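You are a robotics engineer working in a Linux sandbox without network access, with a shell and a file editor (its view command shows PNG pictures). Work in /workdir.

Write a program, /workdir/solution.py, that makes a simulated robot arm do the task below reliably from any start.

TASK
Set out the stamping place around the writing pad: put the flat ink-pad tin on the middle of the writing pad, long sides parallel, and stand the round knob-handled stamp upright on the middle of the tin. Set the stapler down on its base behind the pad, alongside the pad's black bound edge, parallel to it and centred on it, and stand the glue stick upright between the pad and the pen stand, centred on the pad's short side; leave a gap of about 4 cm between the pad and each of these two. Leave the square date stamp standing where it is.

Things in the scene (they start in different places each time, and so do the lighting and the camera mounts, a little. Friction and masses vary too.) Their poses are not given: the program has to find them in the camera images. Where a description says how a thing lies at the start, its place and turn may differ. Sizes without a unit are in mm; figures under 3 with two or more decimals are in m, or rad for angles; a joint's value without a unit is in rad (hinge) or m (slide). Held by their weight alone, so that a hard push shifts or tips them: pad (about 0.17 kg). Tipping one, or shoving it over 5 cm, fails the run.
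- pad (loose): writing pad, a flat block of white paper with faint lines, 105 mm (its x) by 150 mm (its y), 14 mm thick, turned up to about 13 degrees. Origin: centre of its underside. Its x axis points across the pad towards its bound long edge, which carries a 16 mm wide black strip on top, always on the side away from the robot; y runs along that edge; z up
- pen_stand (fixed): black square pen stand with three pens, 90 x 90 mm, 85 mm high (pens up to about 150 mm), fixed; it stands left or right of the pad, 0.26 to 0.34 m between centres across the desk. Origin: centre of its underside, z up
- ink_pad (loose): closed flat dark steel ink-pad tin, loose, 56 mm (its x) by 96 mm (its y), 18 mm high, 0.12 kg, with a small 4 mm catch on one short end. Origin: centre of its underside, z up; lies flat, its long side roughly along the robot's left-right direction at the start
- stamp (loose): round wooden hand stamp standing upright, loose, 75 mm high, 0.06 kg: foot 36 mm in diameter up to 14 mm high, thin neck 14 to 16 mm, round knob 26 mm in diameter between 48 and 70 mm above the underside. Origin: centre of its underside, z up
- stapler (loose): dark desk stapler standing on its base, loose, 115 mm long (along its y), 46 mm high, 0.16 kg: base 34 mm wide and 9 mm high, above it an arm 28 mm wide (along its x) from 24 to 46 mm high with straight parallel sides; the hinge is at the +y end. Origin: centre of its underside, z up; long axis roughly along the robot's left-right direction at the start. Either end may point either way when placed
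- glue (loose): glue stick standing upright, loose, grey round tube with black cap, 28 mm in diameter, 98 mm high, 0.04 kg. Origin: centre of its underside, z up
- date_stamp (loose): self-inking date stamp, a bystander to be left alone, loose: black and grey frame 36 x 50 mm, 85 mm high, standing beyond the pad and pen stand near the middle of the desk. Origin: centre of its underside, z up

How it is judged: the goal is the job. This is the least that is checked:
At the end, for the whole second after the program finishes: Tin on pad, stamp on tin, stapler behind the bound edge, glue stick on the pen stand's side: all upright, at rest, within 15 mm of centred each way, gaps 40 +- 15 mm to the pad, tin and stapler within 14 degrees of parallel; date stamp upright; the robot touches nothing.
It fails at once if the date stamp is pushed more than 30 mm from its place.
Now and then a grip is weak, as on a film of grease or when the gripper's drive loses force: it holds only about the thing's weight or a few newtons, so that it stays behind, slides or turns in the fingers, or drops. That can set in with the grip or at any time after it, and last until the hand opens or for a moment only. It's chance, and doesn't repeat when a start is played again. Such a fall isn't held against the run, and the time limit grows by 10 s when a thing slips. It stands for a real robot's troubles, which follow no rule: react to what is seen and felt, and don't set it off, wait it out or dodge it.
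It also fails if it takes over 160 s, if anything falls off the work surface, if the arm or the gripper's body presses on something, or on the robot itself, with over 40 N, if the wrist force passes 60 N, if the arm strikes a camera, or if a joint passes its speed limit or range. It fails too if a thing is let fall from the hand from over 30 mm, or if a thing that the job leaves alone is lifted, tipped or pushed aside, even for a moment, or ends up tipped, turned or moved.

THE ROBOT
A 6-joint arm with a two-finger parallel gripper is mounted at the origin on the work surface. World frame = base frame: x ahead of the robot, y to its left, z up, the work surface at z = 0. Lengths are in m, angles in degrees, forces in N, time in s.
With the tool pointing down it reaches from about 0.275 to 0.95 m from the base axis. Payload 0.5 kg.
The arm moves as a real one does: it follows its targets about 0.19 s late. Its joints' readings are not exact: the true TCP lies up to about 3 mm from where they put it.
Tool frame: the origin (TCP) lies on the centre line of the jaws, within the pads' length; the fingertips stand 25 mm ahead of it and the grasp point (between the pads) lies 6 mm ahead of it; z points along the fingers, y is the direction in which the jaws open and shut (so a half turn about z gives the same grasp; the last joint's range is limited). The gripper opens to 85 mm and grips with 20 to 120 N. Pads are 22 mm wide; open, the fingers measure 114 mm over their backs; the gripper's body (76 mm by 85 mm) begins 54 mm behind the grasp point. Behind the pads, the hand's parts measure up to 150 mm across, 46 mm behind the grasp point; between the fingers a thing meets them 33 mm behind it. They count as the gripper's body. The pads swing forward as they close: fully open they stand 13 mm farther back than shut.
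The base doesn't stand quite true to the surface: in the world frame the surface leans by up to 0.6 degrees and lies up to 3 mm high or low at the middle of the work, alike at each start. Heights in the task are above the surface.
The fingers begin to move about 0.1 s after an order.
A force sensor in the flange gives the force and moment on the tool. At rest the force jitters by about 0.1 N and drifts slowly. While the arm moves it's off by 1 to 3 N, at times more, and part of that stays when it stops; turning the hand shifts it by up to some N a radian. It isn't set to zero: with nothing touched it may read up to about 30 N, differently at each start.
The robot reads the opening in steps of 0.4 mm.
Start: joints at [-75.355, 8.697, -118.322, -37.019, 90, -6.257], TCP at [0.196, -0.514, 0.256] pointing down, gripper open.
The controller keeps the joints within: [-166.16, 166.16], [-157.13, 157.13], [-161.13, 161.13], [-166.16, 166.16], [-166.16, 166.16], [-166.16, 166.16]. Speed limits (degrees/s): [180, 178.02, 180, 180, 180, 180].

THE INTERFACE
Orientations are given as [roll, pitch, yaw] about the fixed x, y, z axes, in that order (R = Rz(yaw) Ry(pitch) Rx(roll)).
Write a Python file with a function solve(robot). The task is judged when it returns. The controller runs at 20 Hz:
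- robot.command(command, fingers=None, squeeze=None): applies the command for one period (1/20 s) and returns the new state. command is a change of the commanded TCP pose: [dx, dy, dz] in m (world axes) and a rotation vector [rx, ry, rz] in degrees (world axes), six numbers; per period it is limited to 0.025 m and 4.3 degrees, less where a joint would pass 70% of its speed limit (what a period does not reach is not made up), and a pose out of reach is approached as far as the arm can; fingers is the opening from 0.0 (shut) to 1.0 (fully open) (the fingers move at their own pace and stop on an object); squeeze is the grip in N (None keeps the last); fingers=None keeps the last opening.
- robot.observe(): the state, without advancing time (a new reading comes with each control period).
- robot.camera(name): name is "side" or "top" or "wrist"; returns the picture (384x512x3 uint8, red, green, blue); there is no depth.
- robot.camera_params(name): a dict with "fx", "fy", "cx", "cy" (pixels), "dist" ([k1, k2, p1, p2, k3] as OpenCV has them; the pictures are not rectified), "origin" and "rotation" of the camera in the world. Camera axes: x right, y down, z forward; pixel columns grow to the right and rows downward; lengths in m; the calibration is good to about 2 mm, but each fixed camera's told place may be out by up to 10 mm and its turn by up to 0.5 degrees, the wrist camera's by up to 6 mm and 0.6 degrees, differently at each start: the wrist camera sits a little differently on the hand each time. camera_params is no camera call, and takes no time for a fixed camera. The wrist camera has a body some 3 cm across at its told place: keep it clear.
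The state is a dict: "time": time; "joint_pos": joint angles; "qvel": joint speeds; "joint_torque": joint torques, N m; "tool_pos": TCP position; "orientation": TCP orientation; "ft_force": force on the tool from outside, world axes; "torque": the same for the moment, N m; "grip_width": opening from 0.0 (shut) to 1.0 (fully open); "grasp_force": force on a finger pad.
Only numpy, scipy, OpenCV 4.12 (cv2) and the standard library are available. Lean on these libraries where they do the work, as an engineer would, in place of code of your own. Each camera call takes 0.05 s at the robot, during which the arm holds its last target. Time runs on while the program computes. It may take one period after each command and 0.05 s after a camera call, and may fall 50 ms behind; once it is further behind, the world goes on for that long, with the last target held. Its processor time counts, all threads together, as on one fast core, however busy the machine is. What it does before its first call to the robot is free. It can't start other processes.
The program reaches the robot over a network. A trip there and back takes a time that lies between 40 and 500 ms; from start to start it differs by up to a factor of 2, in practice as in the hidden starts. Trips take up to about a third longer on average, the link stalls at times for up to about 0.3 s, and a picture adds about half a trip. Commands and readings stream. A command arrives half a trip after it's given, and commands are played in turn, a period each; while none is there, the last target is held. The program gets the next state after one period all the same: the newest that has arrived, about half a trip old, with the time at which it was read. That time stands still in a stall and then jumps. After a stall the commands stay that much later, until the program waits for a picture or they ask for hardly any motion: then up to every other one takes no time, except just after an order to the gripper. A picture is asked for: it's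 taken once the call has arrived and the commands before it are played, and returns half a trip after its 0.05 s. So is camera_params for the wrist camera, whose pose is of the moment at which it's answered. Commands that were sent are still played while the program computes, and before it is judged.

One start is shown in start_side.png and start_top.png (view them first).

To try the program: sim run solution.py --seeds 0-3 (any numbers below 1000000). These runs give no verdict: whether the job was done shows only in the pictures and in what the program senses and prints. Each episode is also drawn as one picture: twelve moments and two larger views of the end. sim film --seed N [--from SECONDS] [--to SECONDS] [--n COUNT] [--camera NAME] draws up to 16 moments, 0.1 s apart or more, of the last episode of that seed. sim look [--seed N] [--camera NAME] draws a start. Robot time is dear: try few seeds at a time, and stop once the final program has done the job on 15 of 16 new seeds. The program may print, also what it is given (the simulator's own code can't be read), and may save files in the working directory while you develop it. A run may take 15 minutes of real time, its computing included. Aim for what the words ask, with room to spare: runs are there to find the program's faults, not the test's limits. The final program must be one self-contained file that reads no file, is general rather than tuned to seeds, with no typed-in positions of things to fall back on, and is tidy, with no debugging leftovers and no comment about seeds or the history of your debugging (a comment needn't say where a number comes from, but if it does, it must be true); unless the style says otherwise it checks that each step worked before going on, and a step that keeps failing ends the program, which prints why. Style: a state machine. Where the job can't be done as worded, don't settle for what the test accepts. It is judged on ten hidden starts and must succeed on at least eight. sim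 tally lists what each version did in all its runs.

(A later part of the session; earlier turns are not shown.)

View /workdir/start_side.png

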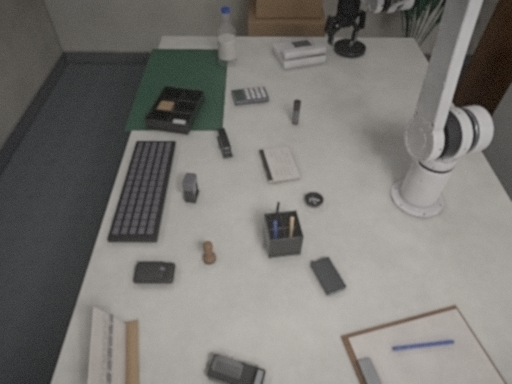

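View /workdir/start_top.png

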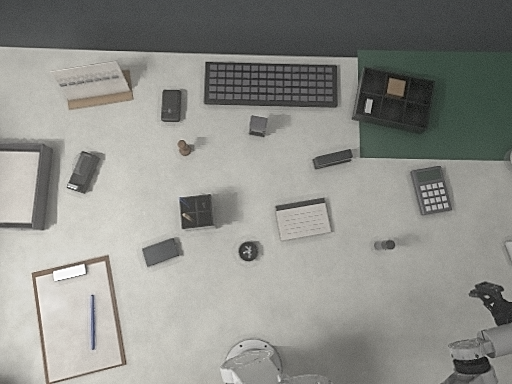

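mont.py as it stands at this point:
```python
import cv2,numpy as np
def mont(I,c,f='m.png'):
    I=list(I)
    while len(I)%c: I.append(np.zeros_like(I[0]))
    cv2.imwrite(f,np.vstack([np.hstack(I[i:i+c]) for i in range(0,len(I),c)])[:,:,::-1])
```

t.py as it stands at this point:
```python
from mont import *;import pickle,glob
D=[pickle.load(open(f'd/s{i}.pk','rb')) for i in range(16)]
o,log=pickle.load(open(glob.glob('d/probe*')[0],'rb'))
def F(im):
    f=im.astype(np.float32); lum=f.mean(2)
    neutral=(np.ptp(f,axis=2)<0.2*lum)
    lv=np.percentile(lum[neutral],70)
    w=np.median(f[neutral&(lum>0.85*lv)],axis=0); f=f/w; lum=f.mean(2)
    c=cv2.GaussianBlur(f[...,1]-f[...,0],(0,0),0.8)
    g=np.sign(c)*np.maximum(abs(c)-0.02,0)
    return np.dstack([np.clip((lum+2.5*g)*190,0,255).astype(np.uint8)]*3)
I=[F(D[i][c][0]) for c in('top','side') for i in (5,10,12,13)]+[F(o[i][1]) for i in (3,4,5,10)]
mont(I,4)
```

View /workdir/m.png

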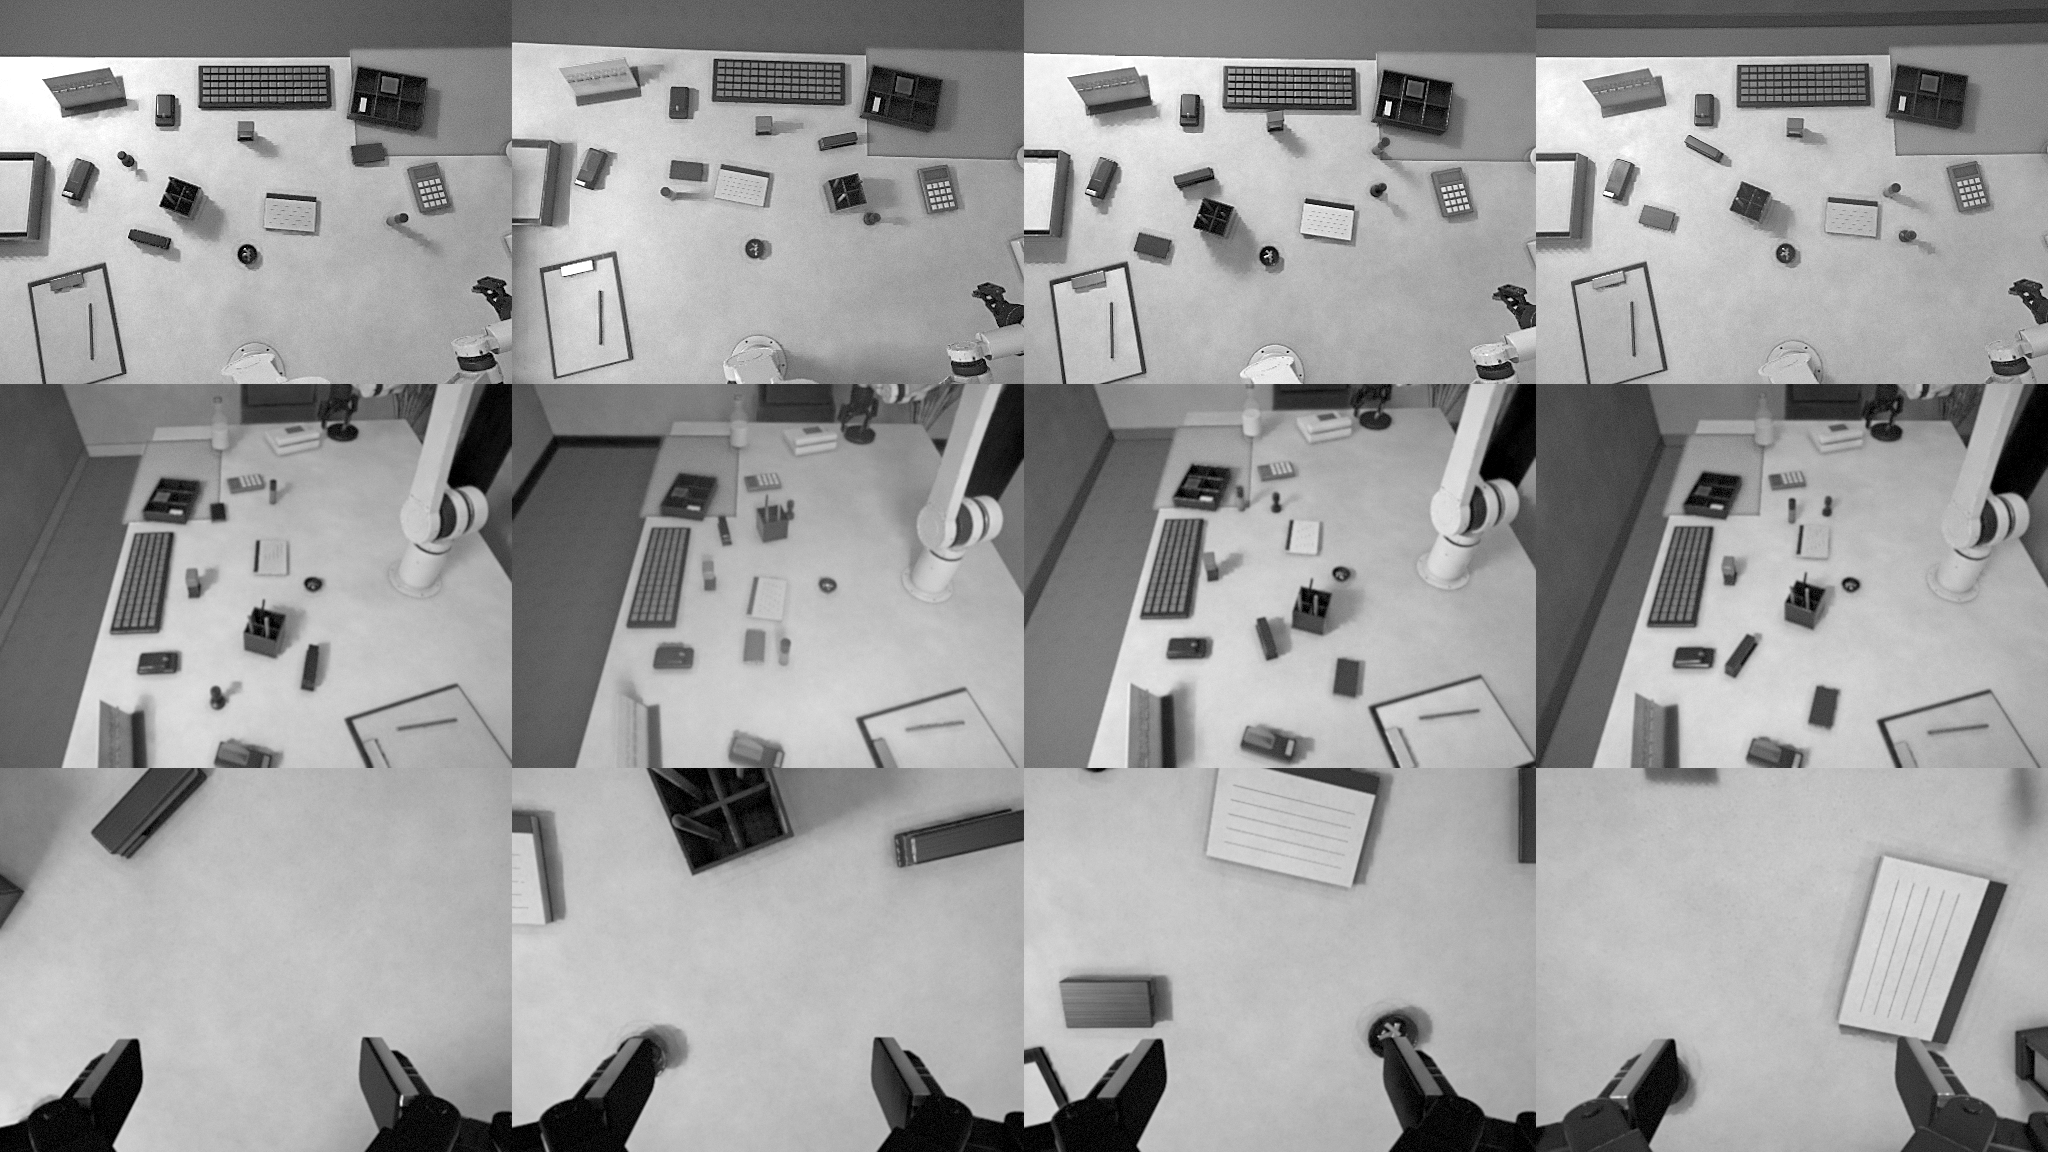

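```bash
cd /workdir; cat > p1.py <<'E'
"""Set out the stamping place around the writing pad.

Things are found by fitting their known shapes to the edges in the pictures: first roughly in
the fixed cameras, then closely in the wrist camera. A state machine moves them one by one and
looks at each again after it is set down.
"""
from dataclasses import dataclass, replace

import cv2
import numpy as np
from scipy import ndimage
from scipy.optimize import least_squares
from scipy.spatial import cKDTree
from scipy.spatial.transform import Rotation

cv2.setNumThreads(1)

# ---------------------------------------------------------------------------------------------
# Geometry. A pose is a 4 x 4 matrix; lengths are in m and angles in degrees.
# ---------------------------------------------------------------------------------------------


def turn(axis, degrees):
    return Rotation.from_euler(axis, degrees, degrees=True).as_matrix()


def pose(position=(0, 0, 0), rotation=np.eye(3)):
    matrix = np.eye(4)
    matrix[:3, :3], matrix[:3, 3] = rotation, position
    return matrix


def carry_points(matrix, points):
    return np.asarray(points) @ matrix[:3, :3].T + matrix[:3, 3]


def wrap(degrees, period=360):
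    return (degrees + period / 2) % period - period / 2


def grid(*axes):
    return np.stack(np.meshgrid(*axes, indexing="ij"), -1).reshape(-1, len(axes))


def span(half, step):
    return np.linspace(-half, half, 2 * round(half / step) + 1)


def box(x, y, z):
    """Corners of a box given by its three ranges in mm."""
    return grid(x, y, z) / 1000


def lathe(*rings):
    """Points on a round body given by (radius, height) rings in mm."""
    a = np.linspace(0, 2 * np.pi, 24, endpoint=False)
    return np.vstack([np.c_[r * np.cos(a), r * np.sin(a), np.full_like(a, z)]
                      for r, z in rings]) / 1000


# Each shape is a list of convex parts with their tones.
PAPER, GREY, DARK = 0, 1, 2
SHAPES = {
    "pad": [(box((-52.5, 52.5), (-75, 75), (14,)), PAPER),
            (box((36.5, 52.5), (-75, 75), (14,)), DARK)],
    "pen_stand": [(box((-45, 45), (-45, 45), (0, 85)), DARK)],
    "date_stamp": [(box((-18, 18), (-25, 25), (0, 85)), DARK)],
    "tin": [(box((-28, 28), (-48, 48), (0, 18)), DARK)],
    "stapler": [(box((-17, 17), (-57.5, 57.5), (0, 9)), DARK),
                (box((-14, 14), (-57.5, 57.5), (24, 46)), DARK)],
    "stamp": [(lathe((18, 0), (18, 14)), DARK),
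              (lathe((8, 14), (7, 48)), DARK),
              (lathe((8, 46), (13, 53), (13, 66), (7, 74)), DARK)],
    "glue": [(lathe((14, 0), (14, 72)), GREY),
             (lathe((14, 72), (14, 98)), DARK)],
}
ROUND = ("stamp", "glue")


def resting(name, rotation):
    """The pose in which a shape, turned so, lies on the plane z = 0 with its middle at x = y = 0."""
    points = np.vstack([part for part, _ in SHAPES[name]]) @ rotation.T
    middle = (points.min(0) + points.max(0)) / 2
    return pose([-middle[0], -middle[1], -points[:, 2].min()], rotation)


POSTURES = {name: {"upright": np.eye(4)} for name in SHAPES}


@dataclass(frozen=True)
class Thing:
    """A thing resting at (x, y) on a level of height z, turned by yaw."""
    name: str
    x: float
    y: float
    z: float = 0.0
    yaw: float = 0.0
    posture: str = "upright"

    @property
    def xy(self):
        return np.array([self.x, self.y])

    @property
    def frame(self):
        return pose([self.x, self.y, self.z], turn("z", self.yaw))

    @property
    def pose(self):
        return self.frame @ POSTURES[self.name][self.posture]

    @property
    def spins_freely(self):
        return self.name in ROUND and self.posture != "lying"

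    def moved(self, dx=0.0, dy=0.0, dz=0.0, dyaw=0.0):
        return replace(self, x=self.x + dx, y=self.y + dy, z=self.z + dz, yaw=self.yaw + dyaw)

    def __str__(self):
        return (f"{self.name} {self.posture} at ({self.x:.4f}, {self.y:.4f}, {self.z:.4f}), "
                f"turned {self.yaw:.1f}")


# ---------------------------------------------------------------------------------------------
# Vision
# ---------------------------------------------------------------------------------------------


def sample(image, pixels):
    """Bilinear values of an image at an array of (column, row) positions."""
    flat = pixels.reshape(-1, 2)
    values = ndimage.map_coordinates(image, [flat[:, 1], flat[:, 0]], order=1, mode="nearest")
    return values.reshape(pixels.shape[:-1])


class View:
    """A rectified picture and its camera.

    `light` is about 1 on the desk and on the green mat and low on dark or wooden things;
    `wood` is high on wood; `valid` is 0 where the picture shows nothing of use.
    """

    def __init__(self, picture, params):
        self.focal = np.array([params["fx"], params["fy"]])
        self.centre = np.array([params["cx"], params["cy"]])
        self.matrix = np.array([[params["fx"], 0, params["cx"]],
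                                [0, params["fy"], params["cy"]], [0, 0, 1]])
        self.pose = pose(params["origin"], turn("xyz", params["rotation"]))
        rgb = cv2.undistort(picture, self.matrix, np.asarray(params["dist"])).astype(np.float32)
        some = rgb[::4, ::4].reshape(-1, 3)
        some = some[np.ptp(some, axis=1) <= 0.2 * some.mean(1)]
        rgb /= np.maximum(np.percentile(some, 75, axis=0), 20).astype(np.float32)
        grey = rgb @ np.full(3, 1 / 3, np.float32)
        green = cv2.GaussianBlur(rgb[..., 1] - rgb[..., 0], (0, 0), 0.8)
        green = np.sign(green) * np.maximum(np.abs(green) - 0.02, 0)
        self.light = cv2.GaussianBlur(np.clip(grey + 2.5 * green, 0.05, 1.2), (0, 0), 0.6)
        self.wood = np.clip(-green / (grey + 0.1) / 0.15, 0, 1)
        self.valid = np.zeros_like(grey)
        self.valid[4:-4, 4:-4] = 1

    def project(self, points, camera=None):
        camera = self.pose if camera is None else camera
        local = (points - camera[:3, 3]) @ camera[:3, :3]
        return local[..., :2] / np.maximum(local[..., 2:], 0.01) * self.focal + self.centre

    def pixel_size(self, point):
        return np.linalg.norm(self.pose[:3, 3] - point) / self.focal[0]


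@dataclass
class Outline:
    """Points of a shape's outline in one view: shape coordinates, outward normals, tones."""
    points: np.ndarray
    normals: np.ndarray
    tones: np.ndarray


def outline(name, where, view, count=100):
    """The outline of a shape, including that of a darker part against a lighter one."""
    hulls = []
    for corners, tone in SHAPES[name]:
        pixels = view.project(carry_points(where, corners))
        order = cv2.convexHull(pixels.astype(np.float32), returnPoints=False).ravel()
        sides = np.roll(pixels[order], -1, 0) - pixels[order]
        lengths = np.linalg.norm(sides, axis=1) + 1e-9
        normals = np.c_[sides[:, 1], -sides[:, 0]] / lengths[:, None]
        hulls.append((corners[order], pixels[order], lengths, normals, tone))
    step = sum(hull[2].sum() for hull in hulls) / count
    found = []
    for hull in hulls:
        corners, _, lengths, normals, tone = hull
        ends = np.cumsum(lengths)
        along = np.arange(step / 2, ends[-1], step)
        side = np.searchsorted(ends, along)
        share = (1 - (ends[side] - along) / lengths[side])[:, None]
        points = (1 - share) * corners[side] + share * np.roll(corners, -1, 0)[side]
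        beside = view.project(carry_points(where, points)) + normals[side]
        shown = np.ones(len(points), bool)
        for other in hulls:
            if other is not hull and other[4] >= tone:
                shown &= np.einsum("pvk,vk->pv", beside[:, None] - other[1], other[3]).max(1) > 1.1
        found.append((points[shown], normals[side][shown], np.full(shown.sum(), tone)))
    return Outline(*map(np.concatenate, zip(*found)))


def edge_support(view, line, world_points, reach):
    """How well outline points (..., n, 3) lie on edges: 1 if all do, 0 if none does."""
    pixels = view.project(world_points)
    inner = sample(view.light, pixels - reach * line.normals)
    outer = sample(view.light, pixels + reach * line.normals)
    contrast = (outer - inner) / np.maximum(outer, 0.4)
    contrast = np.where(line.tones == PAPER, np.abs(contrast), contrast)
    support = np.tanh(contrast / np.array([0.12, 0.25, 0.35])[line.tones])
    weights = sample(view.valid, pixels) * np.array([0.5, 0.7, 1.0])[line.tones]
    return (support * weights).sum(-1) / np.maximum(weights.sum(-1), 0.5 * len(line.tones))


def search(thing, view, reach, swing):
    """The best fit of a thing within `reach` m and `swing` degrees, and its edge support."""
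    pixel = view.pixel_size(thing.frame[:3, 3])
    step = max(reach / 6, pixel)
    while True:
        line = outline(thing.name, thing.pose, view, 70)
        arms = carry_points(thing.pose, line.points) - thing.frame[:3, 3]
        yaw_step = np.degrees(step / np.linalg.norm(arms[:, :2], axis=1).max())
        yaws = np.zeros(1) if thing.spins_freely else span(swing, yaw_step)
        shifts = grid(span(reach, step), span(reach, step), [0.0])
        turned = np.stack([arms @ turn("z", yaw).T for yaw in yaws])
        points = turned[:, None] + (shifts + thing.frame[:3, 3])[None, :, None]
        scores = edge_support(view, line, points, max(1.3, step / pixel))
        i, j = np.unravel_index(scores.argmax(), scores.shape)
        thing = thing.moved(*shifts[j], yaws[i])
        if step <= 0.7 * pixel:
            return thing, scores[i, j]
        reach, swing, step = step, yaw_step, step / 2


# ---------------------------------------------------------------------------------------------
# Finding things on the desk
# ---------------------------------------------------------------------------------------------

CELL = 0.003
MAP_ORIGIN = np.array([0.12, -0.66])
MAP_SIZE = (240, 440)
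REACH = (0.28, 0.85)


def cell_places(cells):
    return MAP_ORIGIN + CELL * np.asarray(cells)


def plan_view(view, image, height):
    """An image laid on the level of the given height; rows run along x, columns along y."""
    to_world = np.array([[0, CELL, MAP_ORIGIN[0]], [CELL, 0, MAP_ORIGIN[1]],
                         [0, 0, height], [0, 0, 1]])
    warp = view.matrix @ np.linalg.inv(view.pose)[:3] @ to_world
    return cv2.warpPerspective(image, warp, MAP_SIZE[::-1], borderMode=cv2.BORDER_REPLICATE,
                               flags=cv2.INTER_LINEAR | cv2.WARP_INVERSE_MAP)


def darkness(view):
    """0 on the desk, 1 on dark things, whatever the local lighting."""
    small = cv2.resize(view.light, None, fx=0.125, fy=0.125, interpolation=cv2.INTER_AREA)
    level = ndimage.percentile_filter(small, 70, size=11)
    level = cv2.resize(np.maximum(level, 0.6), view.light.shape[::-1])
    return np.clip((0.85 - view.light / level) / 0.3, 0, 1)


def proposals(name, posture, view, image, yaws, allowed, count):
    """Places where `image` shows a blob like the thing's topmost dark parts."""
    rest = POSTURES[name][posture]
    parts = [carry_points(rest, part) for part, tone in SHAPES[name]
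             if tone == DARK or posture == "lying"]
    plan = plan_view(view, image, max(part[:, 2].mean() for part in parts))
    size = int(max(np.linalg.norm(part[:, :2], axis=1).max() for part in parts) / CELL) + 5
    scores = []
    for yaw in yaws:
        blob = np.zeros((2 * size + 1,) * 2, np.uint8)
        for part in parts:
            cells = (part @ turn("z", yaw).T)[:, 1::-1] / CELL + size
            cv2.fillConvexPoly(blob, cv2.convexHull(np.rint(cells).astype(np.int32)), 1)
        ring = cv2.dilate(blob, np.ones((7, 7), np.uint8)) - blob
        scores.append(cv2.filter2D(plan, -1, np.float32(blob / blob.sum() - ring / ring.sum())))
    best = np.max(scores, 0) * allowed
    peaks = np.argwhere((best == ndimage.maximum_filter(best, 11)) & (best > 0.1))
    peaks = sorted(map(tuple, peaks), key=lambda cell: -best[cell])[:count]
    return [(Thing(name, *cell_places(cell), yaw=yaws[np.argmax([s[cell] for s in scores])],
                   posture=posture), best[cell]) for cell in peaks]
E
cat > t.py <<'E'
from p1 import *
from mont import *;import pickle,glob,time
def draw(im,th,v,c,s=1,o=(0,0)):
    l=outline(th.name,th.pose,v)
    for p in v.project(carry_points(th.pose,l.points)): cv2.circle(im,tuple(np.int32(np.rint((p-o+0.5)*s-0.5))),0,c,-1)
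if __name__=='__main__':
  D=[pickle.load(open(f'd/s{i}.pk','rb')) for i in range(16)]
  P=cell_places(grid(range(240),range(440))).reshape(240,440,2); r=np.linalg.norm(P,axis=2)
  al=(r>.28)&(r<.85)
  for i,d in enumerate(D):
    t=time.time()
    T=View(*d['top']);S=View(*d['side']);dk=darkness(T)
    for n,yw in dict(pad=span(18,6),pen_stand=span(45,15),tin=span(40,10),stapler=span(40,10),stamp=[0],glue=[0],date_stamp=span(90,30)).items():
        out=[]
        for th,b in proposals(n,'upright',T,T.wood if n=='stamp' else dk,yw,al,6):
            th,s=search(th,T,0.009,6); t2,s2=search(th,S,0.02,0)
            out.append((s+s2+b,th,b,s,s2))
        out.sort(key=lambda a:-a[0])
        print(i,n.ljust(10),' | '.join(f'{a:.2f} ({th.x:.3f},{th.y:.3f},{th.yaw:.0f}) {b:.2f} {s:.2f} {s2:.2f}' for a,th,b,s,s2 in out[:3]))
    print(time.time()-t)
E
OMP_NUM_THREADS=1 python3 t.py | sort -s -k2,2
```

```text
3.2816948890686035
3.358712911605835
2.263301372528076
2.593686103820801
2.893404006958008
2.9086952209472656
3.107109546661377
2.573801040649414
2.8740909099578857
2.1300718784332275
3.0347402095794678
2.7473371028900146
2.593986749649048
2.70243763923645
2.1527063846588135
2.330416679382324
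0 date_stamp 1.91 (0.498,-0.318,-3) 0.74 0.47 0.70 | 1.71 (0.374,0.351,-87) 0.63 0.67 0.41 | 1.71 (0.512,-0.369,-3) 0.70 0.45 0.56
1 date_stamp 2.15 (0.640,0.015,6) 0.61 0.87 0.68 | 1.57 (0.321,0.033,18) 0.53 0.66 0.38 | 1.50 (0.768,0.148,-12) 0.54 0.46 0.50
2 date_stamp 1.92 (0.388,0.276,-30) 0.66 0.69 0.58 | 1.63 (0.333,0.024,72) 0.52 0.71 0.40 | 1.55 (0.521,-0.345,-72) 0.50 0.65 0.39
3 date_stamp 2.01 (0.466,0.288,-84) 0.57 0.63 0.82 | 1.56 (0.321,-0.012,-99) 0.55 0.63 0.38 | 1.47 (0.469,0.229,-87) 0.59 0.58 0.30
4 date_stamp 1.84 (0.681,0.021,-18) 0.53 0.67 0.63 | 1.73 (0.372,-0.300,-18) 0.56 0.48 0.69 | 1.66 (0.360,-0.345,-12) 0.60 0.53 0.53
5 date_stamp 2.11 (0.687,0.019,-3) 0.60 0.83 0.69 | 1.93 (0.378,0.318,-18) 0.59 0.69 0.65 | 1.59 (0.321,0.018,39) 0.55 0.66 0.38
6 date_stamp 1.81 (0.612,-0.285,6) 0.51 0.46 0.84 | 1.76 (0.388,0.321,-93) 0.51 0.69 0.55 | 1.51 (0.420,-0.338,18) 0.74 0.43 0.34
7 date_stamp 1.94 (0.560,-0.291,-3) 0.69 0.50 0.74 | 1.92 (0.690,0.045,-6) 0.54 0.69 0.69 | 1.74 (0.498,0.285,69) 0.55 0.68 0.52
8 date_stamp 1.77 (0.517,0.336,60) 0.55 0.72 0.50 | 1.74 (0.654,0.270,3) 0.66 0.49 0.60 | 1.62 (0.304,-0.363,-9) 0.74 0.44 0.45
9 date_stamp 1.88 (0.705,0.003,-3) 0.55 0.77 0.55 | 1.86 (0.366,-0.236,0) 0.59 0.60 0.67 | 1.77 (0.376,0.339,72) 0.55 0.65 0.57
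10 date_stamp 1.68 (0.636,-0.193,18) 0.62 0.48 0.59 | 1.61 (0.549,0.249,-93) 0.58 0.53 0.51 | 1.50 (0.660,-0.243,6) 0.59 0.46 0.44
11 date_stamp 1.98 (0.696,-0.001,-24) 0.54 0.82 0.62 | 1.55 (0.313,0.021,72) 0.51 0.68 0.36 | 1.37 (0.648,-0.270,-87) 0.68 0.33 0.35
12 date_stamp 1.42 (0.528,-0.285,72) 0.73 0.35 0.34 | 1.40 (0.308,0.015,33) 0.53 0.51 0.36 | 1.37 (0.526,0.270,-63) 0.50 0.43 0.43
13 date_stamp 2.02 (0.708,-0.006,-6) 0.54 0.78 0.69 | 1.63 (0.375,-0.339,-6) 0.72 0.39 0.52 | 1.57 (0.431,0.371,66) 0.54 0.52 0.50
14 date_stamp 1.96 (0.369,-0.417,0) 0.61 0.62 0.73 | 1.75 (0.494,0.390,-90) 0.52 0.62 0.61 | 1.53 (0.326,0.031,48) 0.52 0.63 0.37
15 date_stamp 2.00 (0.693,-0.009,6) 0.51 0.79 0.70 | 1.68 (0.398,0.495,-18) 0.60 0.50 0.57 | 1.51 (0.420,-0.351,-69) 0.51 0.59 0.42
0 glue       2.06 (0.642,-0.228,0) 0.61 0.85 0.60 | 2.06 (0.621,0.316,0) 0.60 0.85 0.61 | 1.85 (0.498,-0.288,0) 0.52 0.49 0.85
1 glue       2.37 (0.598,0.222,0) 0.70 0.87 0.80 | 1.95 (0.333,0.375,0) 0.54 0.74 0.67 | 1.90 (0.333,0.372,0) 0.52 0.70 0.67
2 glue       2.31 (0.626,0.239,0) 0.69 0.85 0.76 | 1.66 (0.618,-0.308,0) 0.50 0.53 0.62 | 1.64 (0.395,0.287,0) 0.61 0.57 0.46
3 glue       2.26 (0.362,-0.429,0) 0.68 0.78 0.80 | 1.94 (0.565,0.384,0) 0.58 0.77 0.58 | 1.73 (0.561,0.372,0) 0.52 0.66 0.55
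4 glue       2.23 (0.428,0.329,0) 0.70 0.86 0.68 | 1.91 (0.555,0.273,0) 0.59 0.74 0.58 | 1.53 (0.352,-0.351,0) 0.46 0.53 0.54
5 glue       2.24 (0.414,-0.408,0) 0.63 0.80 0.81 | 1.94 (0.599,0.363,0) 0.61 0.80 0.53 | 1.86 (0.379,0.330,0) 0.57 0.60 0.69
6 glue       2.17 (0.575,0.368,0) 0.68 0.83 0.66 | 1.98 (0.414,-0.318,0) 0.63 0.71 0.64 | 1.57 (0.545,0.192,0) 0.55 0.33 0.69
7 glue       2.28 (0.388,-0.429,0) 0.70 0.82 0.76 | 1.98 (0.365,0.243,0) 0.61 0.83 0.54 | 1.84 (0.556,-0.264,0) 0.48 0.52 0.84
8 glue       1.91 (0.309,-0.339,0) 0.61 0.69 0.61 | 1.90 (0.309,-0.342,0) 0.56 0.73 0.61 | 1.77 (0.653,-0.294,0) 0.59 0.74 0.45
9 glue       2.12 (0.667,0.226,0) 0.61 0.88 0.63 | 1.75 (0.367,-0.207,0) 0.51 0.57 0.67 | 1.61 (0.591,-0.282,0) 0.56 0.51 0.54
10 glue       2.08 (0.477,0.273,0) 0.70 0.76 0.62 | 1.62 (0.418,-0.310,0) 0.48 0.71 0.43 | 1.62 (0.419,-0.309,0) 0.51 0.69 0.43
11 glue       2.16 (0.372,0.418,0) 0.66 0.87 0.63 | 1.40 (0.618,-0.264,0) 0.57 0.60 0.24 | 1.39 (0.355,0.372,0) 0.50 0.55 0.34
12 glue       2.11 (0.514,-0.288,0) 0.54 0.88 0.69 | 1.93 (0.645,-0.303,0) 0.59 0.71 0.63 | 1.89 (0.507,-0.278,0) 0.55 0.65 0.69
13 glue       2.24 (0.513,-0.285,0) 0.67 0.72 0.85 | 1.85 (0.378,-0.309,0) 0.59 0.59 0.67 | 1.42 (0.484,-0.112,0) 0.51 0.39 0.52
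14 glue       2.11 (0.615,0.300,0) 0.61 0.82 0.68 | 1.90 (0.369,-0.384,0) 0.52 0.57 0.81 | 1.81 (0.607,0.291,0) 0.53 0.76 0.52
15 glue       2.20 (0.518,0.317,0) 0.68 0.79 0.73 | 1.95 (0.528,-0.291,0) 0.57 0.71 0.67 | 1.57 (0.400,0.498,0) 0.58 0.53 0.45
0 pad        2.65 (0.570,0.138,-13) 0.81 0.97 0.88 | 1.95 (0.249,0.494,12) 0.58 0.63 0.74 | 1.92 (0.748,-0.009,1) 0.54 0.74 0.64
1 pad        2.52 (0.473,-0.069,10) 0.79 0.93 0.80 | 1.92 (0.232,0.504,13) 0.53 0.65 0.73 | 1.64 (0.216,0.573,16) 0.52 0.66 0.46
2 pad        2.49 (0.507,0.224,-12) 0.77 0.93 0.79 | 1.99 (0.249,0.495,12) 0.58 0.66 0.75 | 1.97 (0.753,-0.075,1) 0.49 0.74 0.74
3 pad        2.55 (0.459,-0.245,3) 0.76 0.95 0.83 | 2.02 (0.742,-0.044,1) 0.60 0.75 0.67 | 1.97 (0.744,-0.019,1) 0.59 0.71 0.67
4 pad        2.52 (0.480,0.148,-12) 0.76 0.95 0.81 | 1.91 (0.237,0.495,12) 0.56 0.62 0.73 | 1.82 (0.236,0.504,14) 0.51 0.58 0.73
5 pad        2.52 (0.444,-0.108,-5) 0.75 0.95 0.81 | 1.81 (0.243,0.490,12) 0.49 0.58 0.75 | 1.66 (0.726,0.078,0) 0.45 0.60 0.62
6 pad        2.17 (0.504,0.147,-3) 0.65 0.81 0.71 | 1.92 (0.234,0.490,12) 0.62 0.64 0.66 | 1.73 (0.740,-0.022,1) 0.54 0.58 0.61
7 pad        2.45 (0.419,-0.249,-7) 0.77 0.96 0.72 | 1.85 (0.741,-0.003,0) 0.46 0.71 0.68 | 1.82 (0.237,0.484,12) 0.53 0.59 0.70
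8 pad        2.37 (0.543,0.082,7) 0.75 0.92 0.70 | 1.96 (0.243,0.488,13) 0.59 0.64 0.73 | 1.93 (0.744,-0.057,-1) 0.57 0.74 0.62
9 pad        2.48 (0.566,-0.173,7) 0.74 0.96 0.79 | 1.89 (0.253,0.491,11) 0.57 0.62 0.70 | 1.81 (0.752,-0.045,-1) 0.47 0.73 0.61
10 pad        2.29 (0.514,0.065,-9) 0.72 0.94 0.64 | 1.93 (0.740,-0.044,1) 0.58 0.73 0.62 | 1.87 (0.739,-0.024,0) 0.56 0.68 0.63
11 pad        2.53 (0.570,0.140,-13) 0.80 0.96 0.78 | 1.85 (0.226,0.497,12) 0.56 0.63 0.65 | 1.81 (0.730,-0.054,1) 0.48 0.69 0.64
12 pad        2.56 (0.433,-0.145,-9) 0.73 0.96 0.86 | 1.91 (0.245,0.498,13) 0.52 0.64 0.76 | 1.79 (0.243,0.507,14) 0.47 0.56 0.76
13 pad        2.48 (0.441,-0.172,-6) 0.77 0.93 0.78 | 1.95 (0.249,0.497,11) 0.57 0.61 0.76 | 1.76 (0.831,-0.081,0) 0.43 0.67 0.66
14 pad        2.53 (0.570,-0.156,9) 0.75 0.96 0.82 | 1.91 (0.235,0.498,13) 0.56 0.64 0.71 | 1.80 (0.739,0.018,0) 0.46 0.70 0.64
15 pad        2.57 (0.442,0.146,-10) 0.79 0.92 0.86 | 1.95 (0.240,0.496,13) 0.56 0.61 0.77 | 1.58 (0.222,0.564,16) 0.54 0.61 0.42
0 pen_stand  1.36 (0.774,0.261,-6) 0.69 0.30 0.37 | 1.01 (0.548,0.513,-6) 0.56 0.20 0.25 | 0.94 (0.569,0.480,-21) 0.61 0.08 0.24
1 pen_stand  1.33 (0.781,0.129,1) 0.51 0.43 0.39 | 1.30 (0.574,-0.248,-54) 0.54 0.44 0.32 | 1.26 (0.429,-0.375,6) 0.68 0.36 0.21
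2 pen_stand  1.51 (0.755,0.240,-4) 0.70 0.43 0.38 | 1.25 (0.548,0.516,-10) 0.61 0.27 0.37 | 1.23 (0.556,0.486,-9) 0.66 0.28 0.28
3 pen_stand  2.24 (0.461,0.050,-15) 0.61 0.85 0.79 | 1.48 (0.745,0.231,-3) 0.70 0.41 0.37 | 1.15 (0.539,0.504,-8) 0.59 0.26 0.30
4 pen_stand  2.12 (0.459,-0.154,-16) 0.61 0.77 0.74 | 1.34 (0.732,0.231,-6) 0.71 0.40 0.23 | 1.15 (0.541,0.474,-9) 0.66 0.34 0.15
5 pen_stand  1.26 (0.747,0.264,-6) 0.60 0.33 0.34 | 1.09 (0.525,-0.495,18) 0.52 0.34 0.23 | 1.09 (0.543,0.480,-21) 0.63 0.23 0.22
6 pen_stand  2.12 (0.526,-0.143,-9) 0.56 0.74 0.82 | 1.34 (0.761,0.267,-6) 0.60 0.31 0.42 | 1.12 (0.378,0.297,-21) 0.59 0.28 0.25
7 pen_stand  2.07 (0.430,0.051,14) 0.58 0.75 0.74 | 1.39 (0.765,0.253,9) 0.68 0.33 0.38 | 1.10 (0.534,0.507,-6) 0.59 0.23 0.29
8 pen_stand  1.52 (0.814,0.111,0) 0.49 0.57 0.45 | 1.21 (0.765,0.255,-18) 0.66 0.30 0.26 | 1.19 (0.540,0.507,-6) 0.58 0.21 0.40
9 pen_stand  1.21 (0.756,0.267,-17) 0.63 0.35 0.22 | 1.04 (0.556,0.486,-16) 0.58 0.18 0.28 | 1.01 (0.538,0.492,-14) 0.56 0.18 0.27
10 pen_stand  2.02 (0.494,-0.237,17) 0.57 0.78 0.66 | 1.30 (0.744,0.234,-4) 0.69 0.41 0.20 | 1.06 (0.550,0.480,-6) 0.61 0.30 0.15
11 pen_stand  2.12 (0.573,-0.143,-18) 0.55 0.85 0.72 | 1.19 (0.732,0.259,-12) 0.71 0.33 0.15 | 1.19 (0.393,-0.281,-54) 0.63 0.32 0.24
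12 pen_stand  1.30 (0.749,0.273,-6) 0.58 0.39 0.32 | 1.16 (0.546,0.490,-21) 0.62 0.21 0.33 | 1.14 (0.519,0.223,19) 0.57 0.30 0.27
13 pen_stand  2.00 (0.480,0.121,-23) 0.55 0.70 0.76 | 1.29 (0.757,0.276,-6) 0.65 0.33 0.30 | 0.99 (0.559,0.502,-12) 0.52 0.15 0.31
14 pen_stand  2.19 (0.576,0.138,12) 0.52 0.84 0.84 | 1.18 (0.758,0.279,-6) 0.62 0.33 0.24 | 0.91 (0.537,0.500,-39) 0.51 0.23 0.17
15 pen_stand  1.20 (0.413,-0.384,21) 0.62 0.32 0.26 | 1.12 (0.537,-0.507,17) 0.56 0.30 0.26 | 1.09 (0.544,0.495,-21) 0.60 0.19 0.30
0 stamp      2.42 (0.627,0.326,0) 0.60 0.94 0.89 | 1.13 (0.298,0.447,0) 0.28 0.47 0.38 | 1.10 (0.298,0.438,0) 0.32 0.40 0.37
1 stamp      2.46 (0.334,0.387,0) 0.64 0.93 0.90 | 1.20 (0.284,0.456,0) 0.32 0.51 0.38 | 1.15 (0.283,0.450,0) 0.34 0.43 0.38
2 stamp      1.86 (0.638,-0.327,0) 0.62 0.63 0.61 | 1.16 (0.300,0.450,0) 0.31 0.47 0.38 | 1.16 (0.300,0.441,0) 0.35 0.44 0.37
3 stamp      2.28 (0.573,0.398,0) 0.48 0.93 0.86 | 1.07 (0.291,0.432,0) 0.22 0.46 0.38 | 0.94 (0.287,0.459,0) 0.20 0.35 0.38
4 stamp      2.35 (0.563,0.282,0) 0.58 0.94 0.83 | 1.00 (0.286,0.444,0) 0.20 0.44 0.36 | 0.96 (0.288,0.435,0) 0.22 0.37 0.36
5 stamp      2.31 (0.611,0.377,0) 0.50 0.95 0.86 | 1.13 (0.291,0.438,0) 0.30 0.47 0.37 | 1.10 (0.291,0.444,0) 0.26 0.47 0.37
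6 stamp      2.32 (0.419,-0.330,0) 0.57 0.86 0.89 | 1.17 (0.286,0.432,0) 0.31 0.48 0.38 | 1.13 (0.281,0.461,0) 0.28 0.46 0.39
7 stamp      2.31 (0.367,0.258,0) 0.57 0.94 0.81 | 1.00 (0.287,0.441,0) 0.18 0.47 0.35 | 0.99 (0.288,0.429,0) 0.23 0.41 0.35
8 stamp      2.30 (0.307,-0.354,0) 0.61 0.90 0.80 | 1.11 (0.292,0.435,0) 0.27 0.47 0.37 | 1.10 (0.292,0.441,0) 0.24 0.48 0.38
9 stamp      2.24 (0.605,-0.297,0) 0.57 0.86 0.81 | 1.03 (0.302,0.450,0) 0.25 0.46 0.33 | 0.99 (0.303,0.441,0) 0.27 0.40 0.32
10 stamp      2.18 (0.422,-0.323,0) 0.66 0.85 0.67 | 0.94 (0.294,0.431,0) 0.26 0.35 0.33 | 0.92 (0.285,0.465,0) 0.21 0.35 0.36
11 stamp      2.06 (0.639,-0.282,0) 0.59 0.92 0.55 | 1.02 (0.279,0.435,0) 0.29 0.40 0.33 | 0.96 (0.273,0.463,0) 0.26 0.37 0.33
12 stamp      2.49 (0.519,-0.296,0) 0.66 0.93 0.90 | 1.23 (0.294,0.450,0) 0.33 0.50 0.41 | 1.15 (0.294,0.441,0) 0.34 0.40 0.41
13 stamp      2.28 (0.381,-0.330,0) 0.51 0.87 0.89 | 1.15 (0.299,0.450,0) 0.25 0.48 0.42 | 1.13 (0.298,0.444,0) 0.27 0.44 0.43
14 stamp      2.32 (0.626,0.311,0) 0.51 0.94 0.87 | 1.10 (0.285,0.444,0) 0.28 0.44 0.39 | 1.10 (0.285,0.453,0) 0.25 0.47 0.38
15 stamp      2.24 (0.534,-0.302,0) 0.45 0.89 0.89 | 1.08 (0.290,0.447,0) 0.22 0.47 0.39 | 1.07 (0.290,0.444,0) 0.25 0.43 0.39
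0 stapler    2.51 (0.510,-0.350,2) 0.82 0.90 0.79 | 1.43 (0.613,-0.124,7) 0.45 0.61 0.37 | 1.42 (0.386,0.338,-1) 0.60 0.46 0.36
1 stapler    2.22 (0.609,-0.236,40) 0.63 0.83 0.76 | 1.46 (0.766,0.118,-5) 0.56 0.43 0.47 | 1.44 (0.463,-0.377,3) 0.53 0.40 0.51
2 stapler    2.29 (0.377,0.263,-33) 0.62 0.91 0.76 | 1.64 (0.358,0.226,-23) 0.52 0.61 0.51 | 1.58 (0.645,-0.369,3) 0.52 0.51 0.56
3 stapler    2.28 (0.618,-0.372,-17) 0.61 0.85 0.82 | 1.68 (0.437,0.045,-19) 0.47 0.61 0.59 | 1.44 (0.463,0.262,4) 0.58 0.51 0.35
4 stapler    2.35 (0.368,-0.327,-16) 0.73 0.85 0.77 | 1.45 (0.552,0.240,-13) 0.52 0.47 0.46 | 1.40 (0.585,-0.255,-8) 0.52 0.48 0.40
5 stapler    2.28 (0.372,0.300,-16) 0.58 0.91 0.78 | 1.63 (0.516,0.204,-23) 0.47 0.56 0.59 | 1.39 (0.600,-0.363,-5) 0.50 0.40 0.48
6 stapler    1.60 (0.558,0.159,-4) 0.53 0.40 0.68 | 1.28 (0.378,0.311,-3) 0.53 0.41 0.35 | 1.26 (0.557,0.113,-7) 0.50 0.38 0.39
7 stapler    2.52 (0.572,-0.324,-2) 0.82 0.91 0.80 | 1.62 (0.486,0.278,-23) 0.54 0.69 0.38 | 1.34 (0.504,0.265,-20) 0.52 0.44 0.38
8 stapler    2.35 (0.667,0.252,-2) 0.70 0.93 0.72 | 1.28 (0.507,0.335,-31) 0.54 0.40 0.34 | 1.18 (0.523,0.318,-22) 0.50 0.36 0.32
9 stapler    2.05 (0.369,-0.264,-2) 0.61 0.76 0.68 | 1.34 (0.360,0.324,-16) 0.56 0.44 0.35 | 1.31 (0.380,0.312,-18) 0.56 0.44 0.31
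10 stapler    2.39 (0.655,-0.224,13) 0.76 0.88 0.75 | 1.40 (0.522,-0.231,13) 0.51 0.46 0.44 | 1.28 (0.545,0.223,-5) 0.58 0.46 0.25
11 stapler    2.07 (0.603,0.312,30) 0.54 0.89 0.63 | 1.44 (0.359,0.399,-20) 0.57 0.61 0.27 | 1.43 (0.422,-0.279,26) 0.52 0.42 0.50
12 stapler    2.18 (0.557,0.249,16) 0.57 0.88 0.73 | 1.40 (0.360,0.347,-15) 0.51 0.37 0.51 | 1.37 (0.771,0.110,0) 0.53 0.40 0.44
13 stapler    2.41 (0.653,0.272,-28) 0.73 0.88 0.80 | 1.28 (0.429,0.410,-13) 0.53 0.39 0.36 | 1.20 (0.576,-0.504,9) 0.47 0.34 0.39
14 stapler    2.29 (0.372,-0.452,0) 0.59 0.87 0.83 | 1.32 (0.606,0.276,-33) 0.55 0.48 0.29 | 1.28 (0.488,0.413,-4) 0.52 0.41 0.35
15 stapler    2.22 (0.391,0.480,-19) 0.61 0.80 0.81 | 1.39 (0.443,-0.381,16) 0.50 0.36 0.53 | 1.12 (0.563,-0.493,0) 0.47 0.34 0.31
0 tin        2.33 (0.375,0.344,0) 0.77 0.85 0.71 | 2.18 (0.375,0.327,-2) 0.75 0.72 0.71 | 1.41 (0.501,-0.345,0) 0.55 0.44 0.42
1 tin        2.30 (0.456,-0.398,3) 0.66 0.87 0.77 | 1.70 (0.248,0.541,13) 0.61 0.61 0.48 | 1.61 (0.594,-0.238,36) 0.55 0.49 0.57
2 tin        2.35 (0.533,-0.375,19) 0.67 0.89 0.79 | 1.69 (0.573,-0.520,11) 0.60 0.53 0.56 | 1.47 (0.333,0.021,-13) 0.62 0.49 0.36
3 tin        2.37 (0.474,0.278,3) 0.75 0.88 0.74 | 2.16 (0.474,0.260,0) 0.72 0.71 0.74 | 1.76 (0.630,-0.369,-17) 0.68 0.51 0.56
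4 tin        2.39 (0.597,-0.251,-7) 0.76 0.90 0.73 | 1.59 (0.684,0.001,-15) 0.61 0.56 0.43 | 1.59 (0.550,-0.514,13) 0.57 0.49 0.53
5 tin        1.82 (0.362,0.297,-17) 0.66 0.59 0.58 | 1.72 (0.364,0.313,-17) 0.62 0.52 0.58 | 1.68 (0.560,-0.521,15) 0.62 0.52 0.54
6 tin        2.19 (0.388,0.310,-5) 0.59 0.86 0.74 | 1.66 (0.566,-0.527,13) 0.52 0.55 0.60 | 1.54 (0.640,-0.342,7) 0.54 0.46 0.54
7 tin        2.39 (0.496,0.276,-26) 0.67 0.89 0.83 | 1.67 (0.564,-0.521,15) 0.62 0.50 0.55 | 1.46 (0.566,-0.318,0) 0.61 0.46 0.40
8 tin        2.30 (0.514,0.330,-33) 0.65 0.90 0.76 | 1.50 (0.663,0.261,-3) 0.63 0.50 0.37 | 1.47 (0.794,0.246,2) 0.56 0.56 0.36
9 tin        2.26 (0.373,0.328,-14) 0.68 0.89 0.69 | 2.06 (0.369,0.314,-19) 0.68 0.69 0.69 | 1.65 (0.359,-0.276,0) 0.66 0.55 0.44
10 tin        2.11 (0.555,0.234,-5) 0.73 0.87 0.51 | 1.58 (0.559,-0.517,13) 0.56 0.51 0.50 | 1.47 (0.653,-0.234,11) 0.58 0.52 0.36
11 tin        2.30 (0.407,-0.273,24) 0.67 0.89 0.74 | 1.75 (0.555,-0.521,13) 0.67 0.54 0.55 | 1.56 (0.702,-0.023,-21) 0.60 0.50 0.46
12 tin        2.20 (0.356,0.366,-15) 0.57 0.84 0.79 | 1.73 (0.795,0.124,0) 0.52 0.65 0.56 | 1.38 (0.306,0.012,-49) 0.55 0.48 0.35
13 tin        2.18 (0.443,0.410,-15) 0.65 0.71 0.82 | 1.75 (0.573,-0.519,13) 0.62 0.54 0.59 | 1.42 (0.507,0.124,-28) 0.51 0.59 0.32
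14 tin        2.27 (0.504,0.429,-9) 0.64 0.79 0.84 | 1.81 (0.360,-0.467,-3) 0.66 0.60 0.56 | 1.73 (0.362,-0.447,-2) 0.64 0.53 0.56
15 tin        2.24 (0.427,-0.379,15) 0.72 0.82 0.70 | 1.78 (0.566,-0.516,13) 0.67 0.52 0.59 | 1.76 (0.463,-0.196,-7) 0.54 0.60 0.62
```

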